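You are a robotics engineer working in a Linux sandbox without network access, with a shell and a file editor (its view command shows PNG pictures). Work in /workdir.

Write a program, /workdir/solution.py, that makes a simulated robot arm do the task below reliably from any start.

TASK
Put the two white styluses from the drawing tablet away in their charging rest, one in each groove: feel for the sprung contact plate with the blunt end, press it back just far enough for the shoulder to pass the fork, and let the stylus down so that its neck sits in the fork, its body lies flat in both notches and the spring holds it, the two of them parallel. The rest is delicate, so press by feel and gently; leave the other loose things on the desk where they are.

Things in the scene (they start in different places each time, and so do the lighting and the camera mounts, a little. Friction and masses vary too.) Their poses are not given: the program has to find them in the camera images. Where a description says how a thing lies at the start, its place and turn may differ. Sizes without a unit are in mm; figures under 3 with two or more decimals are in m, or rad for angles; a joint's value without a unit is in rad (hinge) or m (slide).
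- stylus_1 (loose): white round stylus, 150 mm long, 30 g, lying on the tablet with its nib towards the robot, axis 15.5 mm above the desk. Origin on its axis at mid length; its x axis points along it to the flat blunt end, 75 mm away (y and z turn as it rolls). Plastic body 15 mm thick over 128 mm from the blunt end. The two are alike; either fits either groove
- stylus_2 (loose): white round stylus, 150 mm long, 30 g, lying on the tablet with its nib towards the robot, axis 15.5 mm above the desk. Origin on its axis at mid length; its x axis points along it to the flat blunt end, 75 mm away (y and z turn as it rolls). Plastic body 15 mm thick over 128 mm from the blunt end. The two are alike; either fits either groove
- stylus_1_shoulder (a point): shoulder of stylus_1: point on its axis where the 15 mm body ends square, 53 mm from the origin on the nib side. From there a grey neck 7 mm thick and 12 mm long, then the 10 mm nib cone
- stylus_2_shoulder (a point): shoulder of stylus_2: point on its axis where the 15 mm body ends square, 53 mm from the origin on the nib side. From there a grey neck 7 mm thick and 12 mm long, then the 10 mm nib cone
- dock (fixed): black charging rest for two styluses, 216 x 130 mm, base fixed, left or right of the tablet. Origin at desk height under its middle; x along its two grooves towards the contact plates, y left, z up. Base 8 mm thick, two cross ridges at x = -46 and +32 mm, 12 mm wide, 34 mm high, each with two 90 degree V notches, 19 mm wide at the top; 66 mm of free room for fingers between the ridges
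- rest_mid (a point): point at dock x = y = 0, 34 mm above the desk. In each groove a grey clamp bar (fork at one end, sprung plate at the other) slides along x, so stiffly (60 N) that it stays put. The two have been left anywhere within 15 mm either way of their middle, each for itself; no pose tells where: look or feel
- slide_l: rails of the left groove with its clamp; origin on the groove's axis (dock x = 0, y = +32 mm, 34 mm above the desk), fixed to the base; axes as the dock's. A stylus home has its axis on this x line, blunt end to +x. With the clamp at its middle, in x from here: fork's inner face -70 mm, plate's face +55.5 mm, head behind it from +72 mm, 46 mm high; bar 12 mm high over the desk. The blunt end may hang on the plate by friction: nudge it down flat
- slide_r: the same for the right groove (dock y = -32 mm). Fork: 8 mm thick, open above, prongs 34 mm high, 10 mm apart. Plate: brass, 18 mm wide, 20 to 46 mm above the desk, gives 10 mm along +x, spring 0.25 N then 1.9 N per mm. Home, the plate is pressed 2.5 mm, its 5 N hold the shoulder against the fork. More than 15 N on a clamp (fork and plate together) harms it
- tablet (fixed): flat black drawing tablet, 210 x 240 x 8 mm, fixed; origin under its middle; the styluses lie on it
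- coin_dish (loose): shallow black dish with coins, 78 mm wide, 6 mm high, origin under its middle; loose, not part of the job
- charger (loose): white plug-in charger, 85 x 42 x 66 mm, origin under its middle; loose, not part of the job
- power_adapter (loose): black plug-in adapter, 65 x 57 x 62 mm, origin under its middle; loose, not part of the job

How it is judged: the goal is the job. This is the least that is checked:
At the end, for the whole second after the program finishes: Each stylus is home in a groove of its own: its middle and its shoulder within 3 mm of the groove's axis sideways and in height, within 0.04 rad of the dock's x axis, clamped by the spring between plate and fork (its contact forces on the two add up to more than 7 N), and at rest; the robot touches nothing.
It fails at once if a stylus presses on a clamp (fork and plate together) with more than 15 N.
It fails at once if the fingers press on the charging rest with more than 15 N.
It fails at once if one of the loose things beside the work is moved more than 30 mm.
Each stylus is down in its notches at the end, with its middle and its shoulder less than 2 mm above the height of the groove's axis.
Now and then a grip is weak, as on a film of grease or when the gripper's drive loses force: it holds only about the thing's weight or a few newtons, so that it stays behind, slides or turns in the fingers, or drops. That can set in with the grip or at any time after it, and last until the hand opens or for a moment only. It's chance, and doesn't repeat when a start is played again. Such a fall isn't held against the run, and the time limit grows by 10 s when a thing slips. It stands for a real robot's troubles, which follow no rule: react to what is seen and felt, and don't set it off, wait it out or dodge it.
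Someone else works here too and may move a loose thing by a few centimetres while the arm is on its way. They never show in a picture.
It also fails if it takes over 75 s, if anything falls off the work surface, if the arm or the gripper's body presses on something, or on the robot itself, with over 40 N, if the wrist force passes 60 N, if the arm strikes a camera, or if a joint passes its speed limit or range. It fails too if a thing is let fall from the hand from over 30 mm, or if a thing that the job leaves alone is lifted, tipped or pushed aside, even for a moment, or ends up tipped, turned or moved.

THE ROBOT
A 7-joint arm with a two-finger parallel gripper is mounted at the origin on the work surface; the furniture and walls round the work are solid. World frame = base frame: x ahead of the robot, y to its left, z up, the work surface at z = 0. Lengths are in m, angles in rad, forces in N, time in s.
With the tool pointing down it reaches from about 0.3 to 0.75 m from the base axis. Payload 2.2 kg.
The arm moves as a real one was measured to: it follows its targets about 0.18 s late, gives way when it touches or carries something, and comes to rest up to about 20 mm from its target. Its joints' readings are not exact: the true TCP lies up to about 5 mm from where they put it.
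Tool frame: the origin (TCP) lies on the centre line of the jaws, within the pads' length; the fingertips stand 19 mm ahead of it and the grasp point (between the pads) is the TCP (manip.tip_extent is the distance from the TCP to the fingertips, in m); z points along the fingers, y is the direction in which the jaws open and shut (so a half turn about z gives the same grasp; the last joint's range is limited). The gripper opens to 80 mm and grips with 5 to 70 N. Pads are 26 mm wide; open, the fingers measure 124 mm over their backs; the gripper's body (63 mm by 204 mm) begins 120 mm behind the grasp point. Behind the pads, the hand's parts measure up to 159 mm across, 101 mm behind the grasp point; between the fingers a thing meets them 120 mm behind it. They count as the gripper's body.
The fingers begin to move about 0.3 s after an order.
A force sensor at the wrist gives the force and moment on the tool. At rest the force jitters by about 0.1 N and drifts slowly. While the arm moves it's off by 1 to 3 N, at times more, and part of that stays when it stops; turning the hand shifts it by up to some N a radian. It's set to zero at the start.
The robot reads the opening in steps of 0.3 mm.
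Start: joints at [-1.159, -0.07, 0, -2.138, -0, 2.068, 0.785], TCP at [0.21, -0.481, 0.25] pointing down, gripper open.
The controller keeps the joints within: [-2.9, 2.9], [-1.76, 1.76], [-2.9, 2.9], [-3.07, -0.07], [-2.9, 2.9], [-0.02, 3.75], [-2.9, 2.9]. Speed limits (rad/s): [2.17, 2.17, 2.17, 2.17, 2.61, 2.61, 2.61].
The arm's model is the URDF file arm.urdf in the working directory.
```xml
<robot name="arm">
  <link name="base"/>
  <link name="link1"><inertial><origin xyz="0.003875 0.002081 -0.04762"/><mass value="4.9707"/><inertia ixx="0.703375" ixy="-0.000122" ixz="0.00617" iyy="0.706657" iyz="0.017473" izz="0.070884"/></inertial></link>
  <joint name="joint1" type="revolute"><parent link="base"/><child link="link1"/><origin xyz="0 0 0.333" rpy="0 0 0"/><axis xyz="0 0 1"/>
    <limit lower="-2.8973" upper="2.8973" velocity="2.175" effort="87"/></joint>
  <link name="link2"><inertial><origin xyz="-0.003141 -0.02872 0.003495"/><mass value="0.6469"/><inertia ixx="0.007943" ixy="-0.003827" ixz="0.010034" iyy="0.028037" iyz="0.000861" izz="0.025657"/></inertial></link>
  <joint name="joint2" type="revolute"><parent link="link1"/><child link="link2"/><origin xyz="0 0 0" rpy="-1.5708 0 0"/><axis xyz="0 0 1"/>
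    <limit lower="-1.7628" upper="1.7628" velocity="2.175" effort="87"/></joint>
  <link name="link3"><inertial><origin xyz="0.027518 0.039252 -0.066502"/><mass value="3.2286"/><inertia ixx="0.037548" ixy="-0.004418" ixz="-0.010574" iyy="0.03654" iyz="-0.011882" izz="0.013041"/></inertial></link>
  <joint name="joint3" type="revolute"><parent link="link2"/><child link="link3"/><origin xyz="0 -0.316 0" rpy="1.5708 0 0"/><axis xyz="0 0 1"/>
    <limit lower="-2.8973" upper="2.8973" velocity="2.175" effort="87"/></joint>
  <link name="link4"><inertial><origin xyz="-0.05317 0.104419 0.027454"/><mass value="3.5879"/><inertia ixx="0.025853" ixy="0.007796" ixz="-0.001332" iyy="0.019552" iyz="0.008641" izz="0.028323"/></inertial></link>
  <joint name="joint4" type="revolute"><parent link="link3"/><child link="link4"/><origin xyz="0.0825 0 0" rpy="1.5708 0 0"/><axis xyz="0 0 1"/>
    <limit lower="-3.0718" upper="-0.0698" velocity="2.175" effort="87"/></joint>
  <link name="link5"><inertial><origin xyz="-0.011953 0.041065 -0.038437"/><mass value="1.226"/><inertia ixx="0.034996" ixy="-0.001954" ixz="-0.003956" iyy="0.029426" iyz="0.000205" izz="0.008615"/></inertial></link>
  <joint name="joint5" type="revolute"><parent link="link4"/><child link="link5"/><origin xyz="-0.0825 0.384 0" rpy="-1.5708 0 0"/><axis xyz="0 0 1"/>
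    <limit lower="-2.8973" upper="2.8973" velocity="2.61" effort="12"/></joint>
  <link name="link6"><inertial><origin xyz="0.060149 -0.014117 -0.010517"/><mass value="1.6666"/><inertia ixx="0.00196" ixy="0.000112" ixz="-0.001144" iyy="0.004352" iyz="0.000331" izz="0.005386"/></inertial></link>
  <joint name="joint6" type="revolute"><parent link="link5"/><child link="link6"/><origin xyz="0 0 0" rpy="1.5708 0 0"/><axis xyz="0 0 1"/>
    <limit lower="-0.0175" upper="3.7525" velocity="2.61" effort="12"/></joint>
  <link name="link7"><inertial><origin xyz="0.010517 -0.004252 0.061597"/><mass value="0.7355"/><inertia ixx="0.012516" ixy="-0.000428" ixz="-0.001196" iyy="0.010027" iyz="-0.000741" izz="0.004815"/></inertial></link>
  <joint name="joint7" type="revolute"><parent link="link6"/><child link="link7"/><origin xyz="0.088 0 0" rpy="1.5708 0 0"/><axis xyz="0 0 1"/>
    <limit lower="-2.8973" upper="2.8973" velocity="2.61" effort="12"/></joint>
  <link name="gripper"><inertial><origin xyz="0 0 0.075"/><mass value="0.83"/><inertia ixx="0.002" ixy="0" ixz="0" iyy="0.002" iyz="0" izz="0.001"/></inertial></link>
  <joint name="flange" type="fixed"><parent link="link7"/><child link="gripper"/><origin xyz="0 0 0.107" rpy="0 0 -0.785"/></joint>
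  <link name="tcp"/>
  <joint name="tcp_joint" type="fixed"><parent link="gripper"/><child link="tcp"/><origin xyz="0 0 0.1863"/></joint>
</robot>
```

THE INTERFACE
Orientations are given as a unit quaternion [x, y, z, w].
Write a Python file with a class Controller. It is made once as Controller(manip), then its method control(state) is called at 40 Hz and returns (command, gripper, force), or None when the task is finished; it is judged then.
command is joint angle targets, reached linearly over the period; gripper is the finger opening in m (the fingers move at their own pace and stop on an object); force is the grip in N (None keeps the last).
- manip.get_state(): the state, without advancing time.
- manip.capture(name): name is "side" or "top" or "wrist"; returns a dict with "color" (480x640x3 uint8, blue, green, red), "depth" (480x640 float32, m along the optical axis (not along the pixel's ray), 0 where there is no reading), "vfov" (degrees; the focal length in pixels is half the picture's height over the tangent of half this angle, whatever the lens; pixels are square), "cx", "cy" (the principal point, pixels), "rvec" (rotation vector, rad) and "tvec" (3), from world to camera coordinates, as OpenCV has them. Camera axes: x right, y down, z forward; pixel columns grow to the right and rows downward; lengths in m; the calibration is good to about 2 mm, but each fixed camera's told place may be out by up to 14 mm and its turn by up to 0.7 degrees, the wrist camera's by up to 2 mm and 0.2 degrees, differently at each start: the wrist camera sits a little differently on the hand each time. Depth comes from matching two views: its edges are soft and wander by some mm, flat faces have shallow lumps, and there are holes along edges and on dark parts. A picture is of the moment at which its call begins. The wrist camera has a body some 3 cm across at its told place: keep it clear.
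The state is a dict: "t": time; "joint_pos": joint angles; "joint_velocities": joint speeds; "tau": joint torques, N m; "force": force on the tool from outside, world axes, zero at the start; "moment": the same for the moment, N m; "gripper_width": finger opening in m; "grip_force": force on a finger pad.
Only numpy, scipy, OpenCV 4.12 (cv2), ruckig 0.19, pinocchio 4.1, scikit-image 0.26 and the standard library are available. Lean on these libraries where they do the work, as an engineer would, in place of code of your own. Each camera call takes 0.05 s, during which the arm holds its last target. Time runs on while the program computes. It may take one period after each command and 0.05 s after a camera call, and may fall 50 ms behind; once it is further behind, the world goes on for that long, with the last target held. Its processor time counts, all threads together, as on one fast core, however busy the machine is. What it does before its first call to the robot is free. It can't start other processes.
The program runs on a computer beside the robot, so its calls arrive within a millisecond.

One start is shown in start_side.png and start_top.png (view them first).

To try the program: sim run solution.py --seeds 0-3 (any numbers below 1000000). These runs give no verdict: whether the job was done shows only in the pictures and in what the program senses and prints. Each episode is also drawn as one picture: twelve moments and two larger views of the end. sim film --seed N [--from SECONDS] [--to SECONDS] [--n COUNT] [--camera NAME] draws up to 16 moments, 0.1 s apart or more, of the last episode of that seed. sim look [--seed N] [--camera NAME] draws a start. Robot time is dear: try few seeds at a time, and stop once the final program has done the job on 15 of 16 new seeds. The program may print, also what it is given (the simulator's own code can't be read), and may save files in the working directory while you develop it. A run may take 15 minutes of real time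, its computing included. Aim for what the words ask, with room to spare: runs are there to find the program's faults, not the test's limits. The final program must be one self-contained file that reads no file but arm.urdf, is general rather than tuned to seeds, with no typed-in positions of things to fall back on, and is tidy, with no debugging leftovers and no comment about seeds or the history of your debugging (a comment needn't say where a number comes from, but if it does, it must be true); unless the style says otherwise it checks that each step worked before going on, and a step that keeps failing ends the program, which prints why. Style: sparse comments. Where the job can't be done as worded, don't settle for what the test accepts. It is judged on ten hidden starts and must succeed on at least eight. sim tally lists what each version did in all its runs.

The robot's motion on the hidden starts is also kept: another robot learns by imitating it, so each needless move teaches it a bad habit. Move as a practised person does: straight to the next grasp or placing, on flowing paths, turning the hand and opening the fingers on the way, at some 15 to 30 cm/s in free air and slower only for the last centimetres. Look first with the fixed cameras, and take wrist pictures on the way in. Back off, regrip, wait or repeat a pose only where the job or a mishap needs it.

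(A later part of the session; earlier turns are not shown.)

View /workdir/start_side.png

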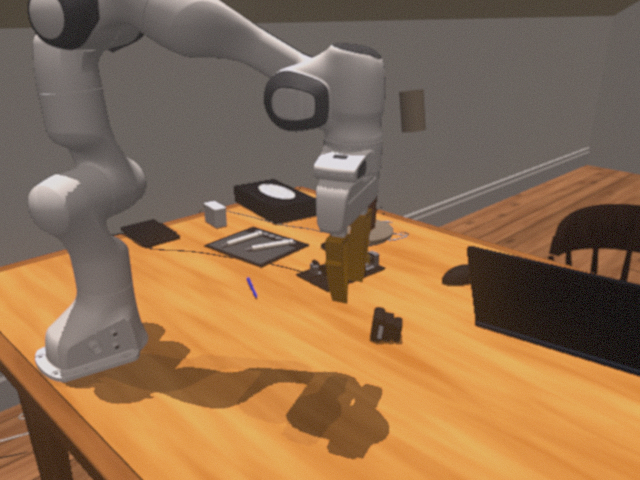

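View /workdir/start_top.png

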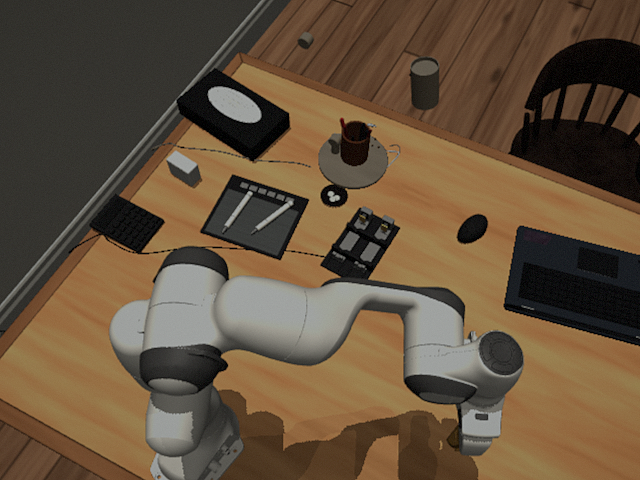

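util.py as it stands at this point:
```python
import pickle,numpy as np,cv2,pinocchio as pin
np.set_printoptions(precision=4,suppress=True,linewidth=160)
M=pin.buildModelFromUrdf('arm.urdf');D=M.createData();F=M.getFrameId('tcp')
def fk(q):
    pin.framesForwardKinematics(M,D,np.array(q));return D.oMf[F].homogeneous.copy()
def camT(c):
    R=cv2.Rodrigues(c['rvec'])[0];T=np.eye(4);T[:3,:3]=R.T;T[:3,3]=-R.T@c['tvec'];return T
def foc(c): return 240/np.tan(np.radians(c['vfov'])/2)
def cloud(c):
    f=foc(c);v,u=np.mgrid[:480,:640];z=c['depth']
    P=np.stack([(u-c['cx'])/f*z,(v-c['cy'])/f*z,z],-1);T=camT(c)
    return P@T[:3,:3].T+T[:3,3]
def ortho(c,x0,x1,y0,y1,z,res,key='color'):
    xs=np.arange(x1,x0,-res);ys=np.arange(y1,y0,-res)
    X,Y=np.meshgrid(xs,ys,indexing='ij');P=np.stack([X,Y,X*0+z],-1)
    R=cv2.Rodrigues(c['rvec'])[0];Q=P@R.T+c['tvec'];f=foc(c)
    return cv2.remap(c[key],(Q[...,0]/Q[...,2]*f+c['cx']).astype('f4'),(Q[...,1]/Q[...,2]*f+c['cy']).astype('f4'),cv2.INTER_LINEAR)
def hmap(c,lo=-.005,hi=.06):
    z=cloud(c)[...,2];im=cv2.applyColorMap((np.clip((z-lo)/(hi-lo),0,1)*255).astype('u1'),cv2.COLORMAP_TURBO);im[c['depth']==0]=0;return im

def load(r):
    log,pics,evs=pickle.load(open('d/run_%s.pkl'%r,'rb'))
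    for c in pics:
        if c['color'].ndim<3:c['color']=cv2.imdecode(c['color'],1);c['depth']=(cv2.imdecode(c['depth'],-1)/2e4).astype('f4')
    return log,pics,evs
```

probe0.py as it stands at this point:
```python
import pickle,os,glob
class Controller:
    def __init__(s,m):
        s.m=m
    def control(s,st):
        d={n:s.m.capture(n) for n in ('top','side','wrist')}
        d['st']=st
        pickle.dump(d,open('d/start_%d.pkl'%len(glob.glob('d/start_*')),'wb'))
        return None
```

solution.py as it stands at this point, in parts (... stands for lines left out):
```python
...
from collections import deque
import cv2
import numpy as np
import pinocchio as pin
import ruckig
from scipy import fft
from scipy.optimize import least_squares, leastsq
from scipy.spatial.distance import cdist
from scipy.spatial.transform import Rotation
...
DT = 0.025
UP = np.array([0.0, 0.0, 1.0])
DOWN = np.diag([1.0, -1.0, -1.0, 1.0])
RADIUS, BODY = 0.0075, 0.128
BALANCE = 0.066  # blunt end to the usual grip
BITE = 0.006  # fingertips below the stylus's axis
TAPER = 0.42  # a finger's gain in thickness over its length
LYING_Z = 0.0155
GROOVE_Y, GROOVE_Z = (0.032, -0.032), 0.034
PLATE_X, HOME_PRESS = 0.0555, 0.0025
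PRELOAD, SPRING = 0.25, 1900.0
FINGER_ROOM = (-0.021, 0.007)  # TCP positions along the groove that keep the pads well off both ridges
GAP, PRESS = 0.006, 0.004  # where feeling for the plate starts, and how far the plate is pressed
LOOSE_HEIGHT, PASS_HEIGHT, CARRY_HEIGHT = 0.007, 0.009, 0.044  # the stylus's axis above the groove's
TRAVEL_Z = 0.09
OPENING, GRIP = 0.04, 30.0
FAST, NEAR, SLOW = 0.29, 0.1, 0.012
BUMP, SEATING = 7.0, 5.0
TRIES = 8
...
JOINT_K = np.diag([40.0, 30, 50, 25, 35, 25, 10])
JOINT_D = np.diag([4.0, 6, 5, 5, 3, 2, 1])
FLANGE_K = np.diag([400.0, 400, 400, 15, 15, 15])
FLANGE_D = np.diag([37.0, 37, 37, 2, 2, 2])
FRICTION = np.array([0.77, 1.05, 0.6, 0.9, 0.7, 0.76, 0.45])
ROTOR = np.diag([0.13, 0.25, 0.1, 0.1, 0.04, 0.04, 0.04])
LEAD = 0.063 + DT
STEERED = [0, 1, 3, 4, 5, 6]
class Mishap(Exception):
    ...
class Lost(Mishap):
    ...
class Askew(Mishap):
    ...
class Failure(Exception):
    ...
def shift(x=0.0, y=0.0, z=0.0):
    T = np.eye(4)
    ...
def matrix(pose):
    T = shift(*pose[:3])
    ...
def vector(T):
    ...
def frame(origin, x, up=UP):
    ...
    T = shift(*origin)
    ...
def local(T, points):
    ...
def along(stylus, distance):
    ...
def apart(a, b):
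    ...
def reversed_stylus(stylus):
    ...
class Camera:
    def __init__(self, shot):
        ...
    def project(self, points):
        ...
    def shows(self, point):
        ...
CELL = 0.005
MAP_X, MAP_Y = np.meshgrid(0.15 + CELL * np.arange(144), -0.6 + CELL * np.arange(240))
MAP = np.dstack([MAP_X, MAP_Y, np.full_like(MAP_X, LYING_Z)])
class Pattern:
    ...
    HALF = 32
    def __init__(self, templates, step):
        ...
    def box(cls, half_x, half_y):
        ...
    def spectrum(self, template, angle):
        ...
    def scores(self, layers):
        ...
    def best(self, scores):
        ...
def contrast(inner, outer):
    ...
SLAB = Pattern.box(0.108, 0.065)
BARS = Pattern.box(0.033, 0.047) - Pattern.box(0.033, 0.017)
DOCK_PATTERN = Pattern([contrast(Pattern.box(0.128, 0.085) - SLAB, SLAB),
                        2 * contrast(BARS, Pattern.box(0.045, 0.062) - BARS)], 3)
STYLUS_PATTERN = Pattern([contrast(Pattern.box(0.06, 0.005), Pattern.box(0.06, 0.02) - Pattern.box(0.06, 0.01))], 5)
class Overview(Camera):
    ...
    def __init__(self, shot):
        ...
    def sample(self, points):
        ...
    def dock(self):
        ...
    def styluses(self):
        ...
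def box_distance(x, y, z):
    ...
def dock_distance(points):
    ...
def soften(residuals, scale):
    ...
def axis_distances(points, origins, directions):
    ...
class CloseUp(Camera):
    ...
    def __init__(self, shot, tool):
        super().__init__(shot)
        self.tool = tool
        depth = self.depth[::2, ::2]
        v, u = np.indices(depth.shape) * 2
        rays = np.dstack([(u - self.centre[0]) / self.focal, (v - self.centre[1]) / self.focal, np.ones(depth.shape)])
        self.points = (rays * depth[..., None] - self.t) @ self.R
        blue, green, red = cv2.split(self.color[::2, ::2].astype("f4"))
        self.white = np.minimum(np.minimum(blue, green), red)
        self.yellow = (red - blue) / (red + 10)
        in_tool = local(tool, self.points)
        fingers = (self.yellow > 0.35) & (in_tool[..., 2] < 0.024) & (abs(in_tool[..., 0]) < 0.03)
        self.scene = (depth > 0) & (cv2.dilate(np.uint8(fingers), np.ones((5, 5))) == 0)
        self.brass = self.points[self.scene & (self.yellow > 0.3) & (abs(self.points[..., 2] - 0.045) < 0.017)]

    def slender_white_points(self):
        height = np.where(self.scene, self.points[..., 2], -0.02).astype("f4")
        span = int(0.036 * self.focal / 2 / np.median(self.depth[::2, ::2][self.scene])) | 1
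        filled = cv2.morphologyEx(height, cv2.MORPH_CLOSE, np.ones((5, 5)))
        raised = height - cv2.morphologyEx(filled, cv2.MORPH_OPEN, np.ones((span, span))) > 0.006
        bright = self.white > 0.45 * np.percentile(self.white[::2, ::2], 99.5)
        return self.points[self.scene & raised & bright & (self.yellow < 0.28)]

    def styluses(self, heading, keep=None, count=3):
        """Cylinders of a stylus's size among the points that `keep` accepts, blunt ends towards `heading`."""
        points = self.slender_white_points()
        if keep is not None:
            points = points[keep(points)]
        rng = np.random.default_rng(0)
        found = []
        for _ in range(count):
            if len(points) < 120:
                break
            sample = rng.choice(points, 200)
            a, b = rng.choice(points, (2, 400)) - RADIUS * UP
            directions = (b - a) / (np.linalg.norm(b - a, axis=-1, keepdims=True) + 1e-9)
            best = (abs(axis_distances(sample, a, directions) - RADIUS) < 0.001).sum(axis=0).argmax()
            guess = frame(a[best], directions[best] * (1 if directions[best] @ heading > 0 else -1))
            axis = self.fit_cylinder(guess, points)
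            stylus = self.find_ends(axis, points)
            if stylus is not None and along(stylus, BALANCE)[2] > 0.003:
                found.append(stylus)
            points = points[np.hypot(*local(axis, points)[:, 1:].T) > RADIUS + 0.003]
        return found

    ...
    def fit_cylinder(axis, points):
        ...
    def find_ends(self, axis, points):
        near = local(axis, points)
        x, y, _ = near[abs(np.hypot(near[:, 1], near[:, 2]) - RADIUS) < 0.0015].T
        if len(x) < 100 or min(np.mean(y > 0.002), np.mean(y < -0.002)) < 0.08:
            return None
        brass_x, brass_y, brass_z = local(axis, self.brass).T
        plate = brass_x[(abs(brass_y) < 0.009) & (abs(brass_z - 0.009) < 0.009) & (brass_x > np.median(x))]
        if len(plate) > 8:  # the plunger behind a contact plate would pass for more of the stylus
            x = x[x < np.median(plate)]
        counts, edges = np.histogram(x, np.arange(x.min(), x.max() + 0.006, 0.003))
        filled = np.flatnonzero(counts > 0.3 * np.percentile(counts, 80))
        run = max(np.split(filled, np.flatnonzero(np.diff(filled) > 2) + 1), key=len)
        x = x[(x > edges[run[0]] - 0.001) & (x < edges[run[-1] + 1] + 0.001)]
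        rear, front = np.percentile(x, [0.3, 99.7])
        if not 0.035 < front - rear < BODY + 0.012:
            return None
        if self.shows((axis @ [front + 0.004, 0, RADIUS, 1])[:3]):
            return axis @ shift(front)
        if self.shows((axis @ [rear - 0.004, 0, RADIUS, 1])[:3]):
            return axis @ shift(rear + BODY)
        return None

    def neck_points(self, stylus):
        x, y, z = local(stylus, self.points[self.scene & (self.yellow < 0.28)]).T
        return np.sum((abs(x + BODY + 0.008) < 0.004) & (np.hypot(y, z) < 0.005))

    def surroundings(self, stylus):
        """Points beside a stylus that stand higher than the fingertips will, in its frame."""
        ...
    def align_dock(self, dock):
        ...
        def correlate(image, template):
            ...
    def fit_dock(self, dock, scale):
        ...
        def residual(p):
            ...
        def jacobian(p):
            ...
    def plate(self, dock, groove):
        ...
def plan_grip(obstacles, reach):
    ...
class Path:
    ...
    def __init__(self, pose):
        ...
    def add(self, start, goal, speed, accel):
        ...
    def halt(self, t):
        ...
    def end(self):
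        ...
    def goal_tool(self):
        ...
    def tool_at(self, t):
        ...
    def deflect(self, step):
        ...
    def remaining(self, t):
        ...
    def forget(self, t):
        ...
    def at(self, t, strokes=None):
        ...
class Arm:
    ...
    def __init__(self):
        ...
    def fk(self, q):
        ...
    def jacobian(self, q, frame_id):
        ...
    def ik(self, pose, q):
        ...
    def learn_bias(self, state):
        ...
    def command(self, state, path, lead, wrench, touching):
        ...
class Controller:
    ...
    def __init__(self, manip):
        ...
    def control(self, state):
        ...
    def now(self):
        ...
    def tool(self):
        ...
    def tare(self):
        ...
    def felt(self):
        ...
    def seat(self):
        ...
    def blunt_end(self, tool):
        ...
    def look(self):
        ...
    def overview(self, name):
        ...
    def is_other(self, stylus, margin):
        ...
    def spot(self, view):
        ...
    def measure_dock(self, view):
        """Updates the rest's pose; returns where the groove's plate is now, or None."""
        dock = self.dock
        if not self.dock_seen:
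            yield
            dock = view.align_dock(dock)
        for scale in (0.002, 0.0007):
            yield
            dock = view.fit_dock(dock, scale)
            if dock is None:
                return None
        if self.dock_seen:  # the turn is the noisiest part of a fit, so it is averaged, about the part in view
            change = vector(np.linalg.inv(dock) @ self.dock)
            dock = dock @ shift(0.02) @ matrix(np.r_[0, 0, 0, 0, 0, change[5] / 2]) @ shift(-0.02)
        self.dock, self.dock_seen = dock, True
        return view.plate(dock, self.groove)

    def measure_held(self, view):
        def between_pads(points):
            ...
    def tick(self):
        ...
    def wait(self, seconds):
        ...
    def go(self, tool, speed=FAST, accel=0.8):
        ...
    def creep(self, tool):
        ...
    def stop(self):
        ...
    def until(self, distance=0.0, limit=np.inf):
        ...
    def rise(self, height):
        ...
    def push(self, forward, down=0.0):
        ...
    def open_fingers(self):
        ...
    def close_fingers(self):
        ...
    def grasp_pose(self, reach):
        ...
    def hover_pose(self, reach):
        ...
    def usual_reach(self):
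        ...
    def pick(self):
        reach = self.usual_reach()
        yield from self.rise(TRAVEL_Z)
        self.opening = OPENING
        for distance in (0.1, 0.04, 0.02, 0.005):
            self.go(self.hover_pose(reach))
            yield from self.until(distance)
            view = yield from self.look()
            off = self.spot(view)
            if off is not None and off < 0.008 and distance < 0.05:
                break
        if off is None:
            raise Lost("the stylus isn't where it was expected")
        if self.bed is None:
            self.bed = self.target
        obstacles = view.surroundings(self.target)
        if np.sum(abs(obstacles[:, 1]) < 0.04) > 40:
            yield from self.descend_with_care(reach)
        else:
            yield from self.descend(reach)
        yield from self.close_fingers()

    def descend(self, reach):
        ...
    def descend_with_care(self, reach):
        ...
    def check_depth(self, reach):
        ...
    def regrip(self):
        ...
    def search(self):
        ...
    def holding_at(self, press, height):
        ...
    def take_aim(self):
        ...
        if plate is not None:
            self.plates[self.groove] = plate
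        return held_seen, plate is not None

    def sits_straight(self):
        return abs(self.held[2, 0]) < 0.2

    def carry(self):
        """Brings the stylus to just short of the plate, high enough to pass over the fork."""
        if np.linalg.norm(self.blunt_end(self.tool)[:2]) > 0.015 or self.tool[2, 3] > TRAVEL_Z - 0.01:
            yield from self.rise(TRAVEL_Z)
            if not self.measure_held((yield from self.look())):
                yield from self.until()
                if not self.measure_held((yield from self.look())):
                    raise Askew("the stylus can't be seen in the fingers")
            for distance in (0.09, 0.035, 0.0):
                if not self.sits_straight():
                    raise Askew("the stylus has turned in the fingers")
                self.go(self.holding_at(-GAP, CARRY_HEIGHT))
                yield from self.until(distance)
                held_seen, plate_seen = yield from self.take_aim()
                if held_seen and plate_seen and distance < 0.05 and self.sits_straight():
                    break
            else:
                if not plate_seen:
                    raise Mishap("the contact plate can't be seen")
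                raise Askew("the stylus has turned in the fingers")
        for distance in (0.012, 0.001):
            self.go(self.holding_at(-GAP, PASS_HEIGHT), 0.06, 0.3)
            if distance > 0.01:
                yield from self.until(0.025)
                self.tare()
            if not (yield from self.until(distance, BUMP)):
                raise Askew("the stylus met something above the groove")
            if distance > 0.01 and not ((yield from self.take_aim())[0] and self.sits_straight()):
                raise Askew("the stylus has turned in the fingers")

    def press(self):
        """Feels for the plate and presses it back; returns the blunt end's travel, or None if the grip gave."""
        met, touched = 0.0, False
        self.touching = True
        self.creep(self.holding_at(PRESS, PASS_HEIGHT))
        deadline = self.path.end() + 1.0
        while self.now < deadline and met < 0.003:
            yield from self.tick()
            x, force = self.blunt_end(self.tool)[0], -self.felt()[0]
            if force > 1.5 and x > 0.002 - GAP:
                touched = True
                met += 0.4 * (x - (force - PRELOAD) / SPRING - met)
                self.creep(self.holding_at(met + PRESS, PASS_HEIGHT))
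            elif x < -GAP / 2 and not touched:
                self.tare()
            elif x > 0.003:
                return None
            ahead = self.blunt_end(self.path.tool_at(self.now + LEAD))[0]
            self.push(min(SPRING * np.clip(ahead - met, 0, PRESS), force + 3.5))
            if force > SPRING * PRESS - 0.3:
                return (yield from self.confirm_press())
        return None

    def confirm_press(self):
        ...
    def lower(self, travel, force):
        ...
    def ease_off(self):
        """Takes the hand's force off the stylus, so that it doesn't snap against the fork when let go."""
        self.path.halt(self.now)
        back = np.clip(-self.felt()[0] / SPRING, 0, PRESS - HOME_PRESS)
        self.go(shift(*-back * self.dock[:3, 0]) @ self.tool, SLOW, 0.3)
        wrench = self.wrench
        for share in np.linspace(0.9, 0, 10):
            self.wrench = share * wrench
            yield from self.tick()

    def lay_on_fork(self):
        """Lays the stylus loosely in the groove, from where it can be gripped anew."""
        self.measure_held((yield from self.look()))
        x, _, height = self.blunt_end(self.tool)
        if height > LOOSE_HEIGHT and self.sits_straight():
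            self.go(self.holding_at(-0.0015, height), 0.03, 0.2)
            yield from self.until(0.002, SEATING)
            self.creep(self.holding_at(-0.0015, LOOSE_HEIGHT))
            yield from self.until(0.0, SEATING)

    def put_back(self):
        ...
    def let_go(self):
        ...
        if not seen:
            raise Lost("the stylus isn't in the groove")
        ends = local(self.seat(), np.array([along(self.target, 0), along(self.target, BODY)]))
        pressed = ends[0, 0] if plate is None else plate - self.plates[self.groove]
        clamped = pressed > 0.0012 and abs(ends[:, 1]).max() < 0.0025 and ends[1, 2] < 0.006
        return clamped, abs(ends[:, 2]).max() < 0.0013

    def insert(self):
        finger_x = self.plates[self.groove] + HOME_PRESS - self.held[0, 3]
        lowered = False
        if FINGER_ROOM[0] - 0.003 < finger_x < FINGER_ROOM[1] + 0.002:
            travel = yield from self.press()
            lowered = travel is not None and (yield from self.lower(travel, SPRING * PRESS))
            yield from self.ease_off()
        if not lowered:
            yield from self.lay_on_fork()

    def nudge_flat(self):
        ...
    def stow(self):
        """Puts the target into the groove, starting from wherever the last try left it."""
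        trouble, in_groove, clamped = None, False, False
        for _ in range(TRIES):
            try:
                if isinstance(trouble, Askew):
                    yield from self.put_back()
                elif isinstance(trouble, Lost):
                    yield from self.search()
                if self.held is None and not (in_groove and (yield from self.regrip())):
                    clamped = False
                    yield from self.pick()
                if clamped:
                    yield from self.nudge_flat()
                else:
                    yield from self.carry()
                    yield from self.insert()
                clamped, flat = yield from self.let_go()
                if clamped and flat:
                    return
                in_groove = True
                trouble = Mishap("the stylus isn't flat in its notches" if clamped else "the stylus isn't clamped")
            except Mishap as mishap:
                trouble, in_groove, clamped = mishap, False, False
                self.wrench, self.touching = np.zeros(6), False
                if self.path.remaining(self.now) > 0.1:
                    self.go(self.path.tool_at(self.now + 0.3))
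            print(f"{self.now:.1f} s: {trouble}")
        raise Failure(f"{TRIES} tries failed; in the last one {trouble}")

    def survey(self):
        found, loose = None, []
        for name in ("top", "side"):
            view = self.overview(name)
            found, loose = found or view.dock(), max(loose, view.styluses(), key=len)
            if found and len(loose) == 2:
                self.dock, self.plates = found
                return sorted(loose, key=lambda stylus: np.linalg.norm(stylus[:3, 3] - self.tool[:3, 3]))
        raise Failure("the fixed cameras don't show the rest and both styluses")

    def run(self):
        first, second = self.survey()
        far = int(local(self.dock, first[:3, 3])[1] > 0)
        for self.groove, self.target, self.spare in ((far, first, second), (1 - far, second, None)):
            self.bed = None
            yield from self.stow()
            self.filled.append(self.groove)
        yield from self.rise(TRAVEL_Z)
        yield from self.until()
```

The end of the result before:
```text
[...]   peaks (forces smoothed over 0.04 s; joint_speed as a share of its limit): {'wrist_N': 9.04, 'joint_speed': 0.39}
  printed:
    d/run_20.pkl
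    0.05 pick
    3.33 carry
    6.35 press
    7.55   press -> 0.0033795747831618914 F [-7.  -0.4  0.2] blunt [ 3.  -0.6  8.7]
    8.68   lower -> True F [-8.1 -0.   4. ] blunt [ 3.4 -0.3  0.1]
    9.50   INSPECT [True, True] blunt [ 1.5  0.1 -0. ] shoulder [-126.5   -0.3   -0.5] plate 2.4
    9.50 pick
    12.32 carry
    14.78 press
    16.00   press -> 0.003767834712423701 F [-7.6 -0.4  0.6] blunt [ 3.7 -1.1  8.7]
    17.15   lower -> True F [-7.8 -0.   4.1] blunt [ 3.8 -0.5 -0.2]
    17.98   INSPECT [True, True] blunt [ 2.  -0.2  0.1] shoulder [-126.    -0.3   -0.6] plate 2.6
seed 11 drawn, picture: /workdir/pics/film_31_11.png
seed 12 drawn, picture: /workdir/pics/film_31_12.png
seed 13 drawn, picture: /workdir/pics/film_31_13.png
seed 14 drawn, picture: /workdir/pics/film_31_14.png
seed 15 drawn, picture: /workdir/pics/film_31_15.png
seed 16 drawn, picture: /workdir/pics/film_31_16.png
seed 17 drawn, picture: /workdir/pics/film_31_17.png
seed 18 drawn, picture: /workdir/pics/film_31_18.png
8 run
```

```bash
cd /workdir; cat > t2.py <<'E'
from util import *;import solution as S,sys
rec=[]
orig=S.CloseUp.find_ends
def fe(self,axis,points):
    r=orig(self,axis,points)
    if r is not None:
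        n=S.local(r,points);k=(abs(np.hypot(n[:,1],n[:,2])-S.RADIUS)<.0015)&(n[:,0]<.001)&(n[:,0]>-.13);x=n[k,0];lo,hi=np.percentile(x,[.5,99.5])
        a=S.local(r,self.points[self.scene]);m=(a[:,0]>lo)&(a[:,0]<hi)&(abs(a[:,1])<.005)&(a[:,2]>-.002)
        fr=np.mean(abs(np.hypot(a[m,1],a[m,2])-S.RADIUS)<.0012);w=self.white[self.scene][m]
        rec.append((hi-lo,fr,np.percentile(w,80)/np.percentile(self.white,99.5),np.percentile(w,5)/np.percentile(self.white,99.5),self.shows((r@[lo-.004,0,S.RADIUS,1])[:3]),cur[0],cur[1],*S.local(cur[2],r[:3,3]),k.sum()))
    return r
S.CloseUp.find_ends=fe
for r in [1,2,3,4,5,6,7,10,11,12]+list(range(13,21)):
    log,pics,evs=load(r)
    for c in pics:
        if c['name']!='wrist':continue
        cur=(r,c['st']['t'],c['dock']);T=fk(c['st']['joint_pos']);v=S.CloseUp(c,T);v.styluses(T[:3,0])
    if r>12:
        F=np.array([np.r_[(l['st']['force']-l['zero'])@l['dock'][:3,:3]] for l in log if abs(S.local(l['dock'],fk(l['st']['joint_pos'])[:3,3])[1])<.04 and S.local(l['dock'],fk(l['st']['joint_pos'])[:3,3])[2]<.053])
        G=np.array([l['st']['force']-l['zero'] for l in log if fk(l['st']['joint_pos'])[2,3]<.037])
        print(r,'dock F min/max',F.min(0).round(1),F.max(0).round(1),'grasp Fz',np.percentile(G[:,2],[50,95]).round(1),'w',np.median([l['st']['gripper_width'] for l in log if l['held'] is not None]))
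R=np.array(rec,float);print(len(R));print(np.percentile(R[:,:4],[1,5,25,50],axis=0))
k=(R[:,1]<.8)|(R[:,2]<.7)|((R[:,0]<.11)&(R[:,4]>0));print(R[k].round(3))
E
python t2.py
```

```text
13 dock F min/max [-8.2 -1.4 -1.3] [0.9 0.8 5.1] grasp Fz [-0.8  0.3] w 0.011988
14 dock F min/max [-8.  -0.8 -1.3] [1.2 1.4 6.1] grasp Fz [-0.5 -0. ] w 0.011988
15 dock F min/max [-8.  -0.7 -1.3] [0.8 1.4 5.2] grasp Fz [-0.5  0.3] w 0.010368
16 dock F min/max [-8.2 -1.3 -1.1] [1.4 0.7 5.3] grasp Fz [-0.4  0. ] w 0.011988
17 dock F min/max [-8.1 -1.3 -1.7] [1.1 1.3 6.1] grasp Fz [-0.6 -0. ] w 0.011988
18 dock F min/max [-8.1 -1.4 -0.5] [0.6 1.2 6. ] grasp Fz [-0.6  0. ] w 0.011988
19 dock F min/max [-8.3 -1.4 -1.2] [0.8 1.3 6.1] grasp Fz [-0.6 -0. ] w 0.011988
20 dock F min/max [-8.3 -1.1 -1.3] [0.7 1.1 5. ] grasp Fz [-1.  -0.5] w 0.011988
587
[[0.0388 0.4537 0.4851 0.254 ]
 [0.0546 0.9749 0.6937 0.5432]
 [0.0941 0.9935 0.9554 0.6238]
 [0.1248 0.9983 0.9958 0.6903]]
[[   0.044    1.       1.       0.933    1.       1.       1.775    0.101   -0.272    0.014  400.   ]
 [   0.037    0.08     0.461    0.456    0.       1.       5.625    0.035    0.1      0.021   92.   ]
 [   0.052    0.461    0.995    0.2      0.       1.      14.15    -0.045    0.015    0.031  269.   ]
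 [   0.046    0.996    1.006    0.883    1.       2.       1.725    0.121   -0.182    0.019  530.   ]
 [   0.126    1.       0.668    0.62     1.       2.       2.475    0.176   -0.321    0.02  2120.   ]
 [   0.126    0.995    0.694    0.593    0.       2.       3.775    0.177   -0.319    0.032 2501.   ]
 [   0.125    0.996    0.695    0.595    0.       2.       5.175    0.078   -0.067    0.077 2430.   ]
 [   0.125    1.       0.697    0.665    1.       2.      12.1      0.116   -0.198    0.013 2140.   ]
 [   0.125    0.993    0.694    0.658    1.       2.      13.4      0.117   -0.197    0.026 2560.   ]
 [   0.125    0.997    0.608    0.544    1.       2.      14.45     0.065   -0.066    0.078 2483.   ]
 [   0.125    0.996    0.615    0.553    1.       2.      15.2      0.046   -0.032    0.058 2548.   ]
 [   0.125    0.997    0.618    0.549    1.       2.      16.45     0.056   -0.032    0.043 2560.   ]
 [   0.126    1.       0.618    0.561    1.       2.      18.8      0.054   -0.032    0.034 3262.   ]
 [   0.061    0.978    0.46     0.42     1.       3.       2.45    -0.154    0.145    0.003  293.   ]
 [   0.044    0.991    0.486    0.204    1.       3.       4.425   -0.126    0.172    0.004  528.   ]
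 [   0.081    0.226    0.992    0.203    0.       3.       6.4      0.074   -0.034    0.031  240.   ]
 [   0.044    0.988    0.482    0.416    1.       3.      11.525   -0.166    0.352    0.004  338.   ]
 [   0.036    0.962    0.478    0.455    0.       3.      11.7     -0.161    0.221    0.004  175.   ]
 [   0.037    0.96     0.462    0.445    1.       4.       2.4      0.106   -0.394    0.002  138.   ]
 [   0.066    0.996    1.004    0.679    1.       4.       3.7      0.153   -0.364    0.018 1555.   ]
 [   0.102    0.939    0.487    0.458    1.       4.       4.35     0.076   -0.383    0.004  678.   ]
 [   0.043    0.954    0.486    0.453    0.       4.      14.175    0.004   -0.325   -0.001  277.   ]
 [   0.049    0.662    0.995    0.259    1.       5.       2.4     -0.056    0.361    0.035  386.   ]
 [   0.053    1.       1.       0.899    1.       5.       4.4      0.011    0.227    0.021 1376.   ]
 [   0.057    0.852    0.569    0.416    1.       5.       5.025    0.072    0.2      0.026  328.   ]
 [   0.04     0.573    0.996    0.191    1.       6.       2.325    0.124    0.357    0.039  241.   ]
 [   0.086    0.997    1.       0.949    1.       6.       2.5      0.142    0.345    0.017 1138.   ]
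 [   0.047    0.606    0.945    0.224    1.       7.       1.75     0.113   -0.191    0.039  283.   ]
 [   0.11     0.989    0.665    0.591    0.       7.      18.925    0.062   -0.074    0.078 1528.   ]
 [   0.11     0.987    0.695    0.599    0.       7.      19.65     0.04    -0.032    0.059 1589.   ]
 [   0.108    1.       0.694    0.613    0.       7.      23.75     0.047   -0.032    0.034 2613.   ]
 [   0.042    0.412    0.856    0.292    0.      10.      18.192   -0.048    0.016    0.029  233.   ]
 [   0.049    0.667    0.995    0.265    1.      11.       2.4     -0.056    0.361    0.035  384.   ]
 [   0.099    0.995    1.       0.971    1.      11.      29.25     0.061   -0.032    0.034 2444.   ]
 [   0.039    0.293    0.833    0.079    0.      11.      35.275   -0.036   -0.019    0.03   162.   ]
 [   0.089    0.04     1.       0.403    0.      11.      39.1      0.026    0.034    0.019   71.   ]
 [   0.064    1.       1.014    0.903    1.      12.       1.683   -0.031   -0.228    0.017  725.   ]
 [   0.072    0.998    1.034    0.877    1.      12.      19.483    0.042   -0.11     0.006 1112.   ]
 [   0.036    0.992    0.451    0.274    1.      12.      30.608   -0.074   -0.228   -0.001  136.   ]
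 [   0.1      0.97     1.       0.863    1.      12.      33.783    0.063    0.037    0.034 1956.   ]
 [   0.077    0.995    1.015    0.833    1.      12.      38.358    0.064    0.038    0.034 1437.   ]
 [   0.066    0.996    1.013    0.704    1.      13.       1.775    0.107   -0.222    0.017  831.   ]
 [   0.102    0.996    1.028    0.728    1.      13.       1.9      0.108   -0.222    0.018 1409.   ]
 [   0.07     0.607    1.195    0.367    1.      13.      13.675    0.136    0.043    0.041  537.   ]
 [   0.085    0.991    1.       0.908    1.      14.       2.65     0.157    0.384    0.019 1109.   ]
 [   0.036    0.972    0.597    0.571    0.      14.      12.275   -0.015    0.321    0.004  188.   ]
 [   0.05     1.       0.88     0.82     1.      15.       2.5      0.01     0.35     0.021  601.   ]
 [   0.047    0.989    0.553    0.338    1.      15.       4.5     -0.054    0.184    0.006  563.   ]
 [   0.057    0.792    0.536    0.33     1.      15.       5.475    0.039   -0.037    0.032  545.   ]
 [   0.074    0.746    0.526    0.304    0.      15.       5.475   -0.039   -0.038    0.032  491.   ]
 [   0.11     0.999    1.005    0.903    1.      16.      10.783    0.171   -0.248    0.014 2230.   ]
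 [   0.13     0.037    0.968    0.472    1.      16.      12.883    0.153   -0.235    0.013   44.   ]
 [   0.06     0.981    1.       0.927    1.      17.       1.6      0.151   -0.281    0.017  582.   ]
 [   0.062    0.466    1.014    0.43     0.      17.      14.125   -0.015    0.015    0.033  381.   ]
 [   0.038    0.988    1.01     0.9      1.      18.       2.4      0.115    0.362    0.017  439.   ]
 [   0.039    0.967    0.493    0.289    1.      18.      13.7      0.059    0.38     0.006  432.   ]
 [   0.091    0.971    0.493    0.464    1.      19.      11.375   -0.012   -0.249   -0.     849.   ]
 [   0.048    0.951    0.512    0.463    1.      19.      11.375   -0.056   -0.261   -0.001  325.   ]
 [   0.041    0.992    1.081    0.879    1.      20.       1.75     0.12    -0.234    0.019  474.   ]
 [   0.088    1.       0.649    0.603    0.      20.       1.9      0.077   -0.395    0.02  1190.   ]
 [   0.074    0.998    1.042    0.887    1.      20.       1.9      0.121   -0.235    0.019  990.   ]
 [   0.125    1.       0.651    0.586    1.      20.       2.4      0.078   -0.394    0.021 2119.   ]
 [   0.125    0.999    0.636    0.56     0.      20.      13.825    0.057   -0.072    0.078 2558.   ]
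 [   0.125    0.997    0.66     0.576    0.      20.      14.575    0.044   -0.032    0.058 2611.   ]
 [   0.126    0.997    0.674    0.579    0.      20.      15.9      0.054   -0.032    0.043 2638.   ]
 [   0.126    1.       0.657    0.607    0.      20.      17.875    0.052   -0.032    0.034 3266.   ]]
```

```bash
cd /workdir; python - <<'E'
s=open('solution.py').read()
def rep(a,b,n=1):
    global s
    assert s.count(a)==n,a
    s=s.replace(a,b)
rep('''            if stylus is not None and along(stylus, BALANCE)[2] > 0.003:''','''            if stylus is not None:''')
rep('''        if not 0.035 < front - rear < BODY + 0.012:''','''        if not 0.035 < front - rear < BODY + 0.012 or not self.stands_out(axis, rear, front):''')
rep('''    def neck_points(''','''    def stands_out(self, axis, rear, front):
        """Whether this stretch of a cylinder has an unbroken back and lies on top of its support."""
        x, y, z = local(axis, self.scene_points[::3]).T
        beside = (x > rear) & (x < front) & (abs(y) < 0.03)
        back = beside & (abs(y) < 0.005) & (z > -0.002)
        return (back.any() and np.mean(abs(np.hypot(y[back], z[back]) - RADIUS) < 0.0012) > 0.85
                and np.percentile(z[beside], 10) < -0.005)

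    def neck_points(''')
s=s.replace('self.points[self.scene]','self.scene_points')
rep('''        self.brass =''','''        self.scene_points = self.points[self.scene]
        self.brass =''')
rep('self.white > 0.45 *','self.white > 0.41 *')
rep('''        x, _, height = self.blunt_end(self.tool)
        if height > LOOSE_HEIGHT and self.sits_straight():
''','''        stylus = np.linalg.inv(self.seat()) @ self.tool @ self.held
        height = min(along(stylus, 0)[2], along(stylus, BODY)[2])
        if height > LOOSE_HEIGHT and self.sits_straight():  # any lower, the shoulder may be caught in the fork
''')
rep('np.clip(-self.felt()[0] / SPRING, 0, PRESS - HOME_PRESS)','np.clip(-self.felt()[0] / SPRING, HOME_PRESS, PRESS) - HOME_PRESS')
rep('''            if dock is None:
                return None
        if self.dock_seen:''','''            if dock is None:
                self.dock_seen = False
                return None
        if self.dock_seen:''')
rep('''        self.dock, self.dock_seen = dock, True
        return view.plate(dock, self.groove)''','''        plate = view.plate(dock, self.groove)
        self.dock, self.dock_seen = dock, plate is not None
        return plate''')
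rep('''(0.1, 0.04, 0.02, 0.005)''','(0.125, 0.06, 0.025, 0.005)')
rep('''off < 0.008 and distance < 0.05''','off < 0.008 and distance < 0.1')
a=s.index('    def carry(self)');b=s.index('    def press(self)')
s=s[:a]+'''    def require_straight(self, seen=True):
        if not (seen and self.sits_straight()):
            raise Askew("the stylus has turned in the fingers")

    def carry(self):
        """Brings the stylus over its groove, measuring it and the rest on the way."""
        yield from self.rise(TRAVEL_Z)
        self.require_straight()
        self.go(self.holding_at(-GAP, CARRY_HEIGHT))
        self.require_straight(self.measure_held((yield from self.look())) or self.measure_held((yield from self.look())))
        for distance in (0.105, 0.055, 0.0):
            self.go(self.holding_at(-GAP, CARRY_HEIGHT))
            yield from self.until(distance)
            held_seen, plate_seen = yield from self.take_aim()
            self.require_straight(held_seen or distance > 0)
            if held_seen and plate_seen and distance < 0.1:
                self.go(self.holding_at(-GAP, CARRY_HEIGHT))
                yield from self.until(0.03)
                return
        raise Mishap("the contact plate can't be seen")

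    def line_up(self):
        """Brings the blunt end to just short of the plate, with the body high enough to clear the fork."""
        self.go(self.holding_at(-GAP, PASS_HEIGHT), 0.06, 0.3)
        yield from self.until(0.025)
        self.tare()
        if (yield from self.until(0.012, BUMP)):
            self.require_straight((yield from self.take_aim())[0])
            self.go(self.holding_at(-GAP, PASS_HEIGHT), 0.06, 0.3)
            if (yield from self.until(0.001, BUMP)):
                return
        raise Askew("the stylus met something above the groove")

'''+s[b:]
rep('''                if self.held is None and not (in_groove and (yield from self.regrip())):
                    clamped = False
                    yield from self.pick()
                if clamped:
                    yield from self.nudge_flat()
                else:
                    yield from self.carry()
                    yield from self.insert()
''','''                regripped = in_groove and (yield from self.regrip())
                if not regripped:
                    if self.held is None:
                        yield from self.pick()
                    yield from self.carry()
                yield from self.nudge_flat() if regripped and clamped else self.insert()
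''')
rep('''    def insert(self):
''','''    def insert(self):
        yield from self.line_up()
''')
rep('''trouble, in_groove, clamped = mishap, False, False''','trouble, in_groove = mishap, False')
a=s.index('    def survey')
s=s[:a]+'''    def survey(self):
        """Finds the rest and the styluses, the one nearer to the hand first."""
        found = loose = None
        for name in ("top", "side"):
            view = self.overview(name)
            found, loose = found or view.dock(), loose or view.styluses()
            if found and loose:
                self.dock, self.plates = found
                return sorted(loose, key=lambda stylus: np.linalg.norm(stylus[:3, 3] - self.tool[:3, 3]))
        raise Failure("the fixed cameras don't show the rest and a stylus")

    def run(self):
        loose = self.survey()
        far = int(local(self.dock, loose[0][:3, 3])[1] > 0)
        self.target, self.spare = loose[0], loose[1] if len(loose) > 1 else None
        for groove in (far, 1 - far):
            self.groove, self.bed = groove, None
            yield from self.stow()
            self.filled.append(groove)
            self.target, self.spare = loose[-1], None
        yield from self.rise(TRAVEL_Z)
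        yield from self.until()
'''
open('solution.py','w').write(s)
E
sed -i 's/^    if r>12:/    if 0:/' t2.py; python t2.py
python - <<'E'
from util import *;import solution as S
cs=[pickle.load(open('d/start_%d.pkl'%i,'rb'))['top'] for i in range(9)]+[load(r)[1][0] for r in [10]+list(range(13,21))]
for c in cs:
    o=S.Overview(c);sc=S.DOCK_PATTERN.scores([o.desk,np.minimum(o.white,.6)*(o.desk<0)]);b=S.DOCK_PATTERN.best(sc);m=sc.max();sc[:,np.linalg.norm(S.MAP-b[:3,3],axis=2)<.05]=0
    rec=[];ob=S.STYLUS_PATTERN.best
    S.STYLUS_PATTERN.best=lambda s:(rec.append(s.max()),ob(s))[1];st=o.styluses();S.STYLUS_PATTERN.best=ob
    print(round(m,2),round(sc.max(),2),S.vector(o.dock()[0])[[0,1,5]].round(2),np.round(rec,2),[S.vector(s)[[0,1,5]].round(2) for s in st])
E
```

```text
557
[[0.0448 0.9672 0.6179 0.5467]
 [0.0643 0.9868 0.7382 0.5695]
 [0.0997 0.9945 0.9631 0.6356]
 [0.1249 0.9983 0.9959 0.6954]]
[[   0.046    0.996    1.006    0.883    1.       2.       1.725    0.121   -0.182    0.019  530.   ]
 [   0.126    1.       0.668    0.623    1.       2.       2.475    0.176   -0.321    0.02  2122.   ]
 [   0.126    0.994    0.694    0.593    0.       2.       3.775    0.177   -0.32     0.032 2503.   ]
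 [   0.125    0.996    0.695    0.595    0.       2.       5.175    0.078   -0.067    0.078 2430.   ]
 [   0.125    1.       0.697    0.665    1.       2.      12.1      0.116   -0.198    0.013 2144.   ]
 [   0.125    0.994    0.694    0.658    1.       2.      13.4      0.117   -0.197    0.026 2563.   ]
 [   0.125    0.997    0.608    0.544    1.       2.      14.45     0.065   -0.066    0.078 2494.   ]
 [   0.125    0.997    0.615    0.552    1.       2.      15.2      0.046   -0.032    0.058 2566.   ]
 [   0.125    0.997    0.618    0.549    1.       2.      16.45     0.056   -0.032    0.043 2582.   ]
 [   0.126    1.       0.618    0.561    1.       2.      18.8      0.054   -0.032    0.034 3304.   ]
 [   0.066    0.996    1.004    0.679    1.       4.       3.7      0.153   -0.364    0.018 1567.   ]
 [   0.053    1.       1.       0.899    1.       5.       4.4      0.011    0.227    0.021 1378.   ]
 [   0.059    0.889    0.574    0.45     0.       5.       5.025    0.064    0.329    0.024  370.   ]
 [   0.056    0.872    0.573    0.427    0.       5.       5.175    0.064    0.326    0.024  372.   ]
 [   0.086    0.998    1.       0.949    1.       6.       2.5      0.142    0.345    0.017 1142.   ]
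 [   0.11     0.989    0.665    0.591    0.       7.      18.925    0.062   -0.074    0.078 1537.   ]
 [   0.11     0.987    0.692    0.599    0.       7.      19.65     0.04    -0.032    0.059 1593.   ]
 [   0.109    1.       0.694    0.617    0.       7.      23.75     0.047   -0.032    0.034 2635.   ]
 [   0.099    0.995    1.       0.971    1.      11.      29.25     0.061   -0.032    0.034 2469.   ]
 [   0.064    0.998    1.014    0.903    1.      12.       1.683   -0.031   -0.229    0.017  747.   ]
 [   0.072    0.998    1.034    0.877    1.      12.      19.483    0.042   -0.11     0.006 1113.   ]
 [   0.1      0.977    1.       0.87     1.      12.      33.783    0.063    0.037    0.034 1975.   ]
 [   0.066    0.996    1.013    0.704    1.      13.       1.775    0.107   -0.222    0.017  831.   ]
 [   0.102    0.996    1.028    0.728    1.      13.       1.9      0.108   -0.222    0.018 1409.   ]
 [   0.085    0.993    1.       0.908    1.      14.       2.65     0.157    0.385    0.019 1112.   ]
 [   0.05     0.994    0.88     0.827    1.      15.       2.5      0.011    0.349    0.019  602.   ]
 [   0.064    0.755    0.531    0.304    1.      15.       5.475    0.039   -0.037    0.032  631.   ]
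 [   0.11     0.999    1.005    0.901    1.      16.      10.783    0.171   -0.248    0.014 2231.   ]
 [   0.06     0.981    1.       0.927    1.      17.       1.6      0.151   -0.281    0.017  604.   ]
 [   0.038    0.971    1.01     0.859    1.      18.       2.4      0.114    0.362    0.017  444.   ]
 [   0.041    0.993    1.081    0.879    1.      20.       1.75     0.12    -0.234    0.019  475.   ]
 [   0.074    0.998    1.042    0.887    1.      20.       1.9      0.121   -0.235    0.019  991.   ]
 [   0.088    1.       0.649    0.603    0.      20.       1.9      0.077   -0.395    0.02  1215.   ]
 [   0.125    1.       0.651    0.586    1.      20.       2.4      0.078   -0.394    0.021 2127.   ]
 [   0.125    0.999    0.636    0.555    0.      20.      13.825    0.057   -0.072    0.078 2577.   ]
 [   0.126    0.997    0.66     0.576    0.      20.      14.575    0.044   -0.032    0.058 2623.   ]
 [   0.126    0.996    0.674    0.615    0.      20.      15.9      0.054   -0.032    0.043 2647.   ]
 [   0.127    1.       0.657    0.606    0.      20.      17.875    0.052   -0.032    0.034 3309.   ]]
1.98 1.4 [ 0.55 -0.13  0.16] [0.74 0.68] [array([0.59, 0.12, 0.  ]), array([0.59, 0.28, 0.44])]
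2.11 1.42 [ 0.58 -0.14 -0.31] [0.77 0.71] [array([0.62, 0.21, 0.  ]), array([ 0.61,  0.07, -0.52])]
2.45 1.4 [ 0.54  0.15 -0.21] [0.79 0.75] [array([ 0.62, -0.06,  0.44]), array([ 0.64, -0.21, -0.09])]
2.43 1.47 [ 0.54  0.19 -0.26] [0.7  0.47] [array([ 0.58, -0.04,  0.44]), array([ 0.63, -0.22, -0.26])]
2.44 1.33 [0.52 0.21 0.05] [0.77 0.72] [array([ 0.63, -0.2 , -0.35]), array([ 0.63, -0.07, -0.09])]
2.05 1.31 [ 0.62 -0.2  -0.26] [0.77 0.74] [array([ 0.69,  0.02, -0.26]), array([0.68, 0.17, 0.17])]
1.94 1.43 [ 0.58 -0.2   0.21] [0.88 0.83] [array([0.65, 0.17, 0.  ]), array([ 0.62,  0.04, -0.35])]
2.5 1.36 [ 0.53  0.16 -0.21] [0.65 0.57] [array([ 0.62, -0.06,  0.09]), array([ 0.63, -0.19, -0.17])]
2.47 1.28 [0.55 0.17 0.26] [0.57 0.38] [array([ 0.62, -0.04,  0.52]), array([ 0.63, -0.22, -0.09])]
2.31 1.25 [0.54 0.16 0.1 ] [0.82 0.65] [array([ 0.62, -0.12, -0.09]), array([ 0.62, -0.28, -0.61])]
2.24 1.26 [ 0.59  0.2  -0.31] [0.83 0.62] [array([ 0.64, -0.03,  0.35]), array([ 0.63, -0.17, -0.09])]
1.96 1.35 [ 0.6  -0.22  0.16] [0.82 0.79] [array([ 0.67,  0.07, -0.17]), array([0.7 , 0.19, 0.  ])]
2.03 1.4 [ 0.57 -0.13 -0.21] [0.85 0.81] [array([ 0.63,  0.09, -0.44]), array([0.65, 0.23, 0.17])]
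2.37 1.24 [ 0.52  0.13 -0.16] [0.73 0.58] [array([ 0.65, -0.14, -0.35]), array([ 0.64, -0.24, -0.26])]
2.47 1.44 [ 0.56  0.1  -0.16] [0.82 0.82] [array([ 0.65, -0.35, -0.61]), array([ 0.67, -0.21, -0.26])]
1.75 1.26 [ 0.55 -0.15  0.  ] [0.62 0.58] [array([ 0.6 ,  0.05, -0.7 ]), array([0.64, 0.23, 0.44])]
2.18 1.24 [0.54 0.22 0.05] [0.77 0.66] [array([ 0.64, -0.05,  0.09]), array([ 0.65, -0.16,  0.17])]
2.59 1.39 [0.55 0.17 0.  ] [0.77 0.6 ] [array([ 0.67, -0.05,  0.35]), array([ 0.65, -0.22, -0.35])]
```

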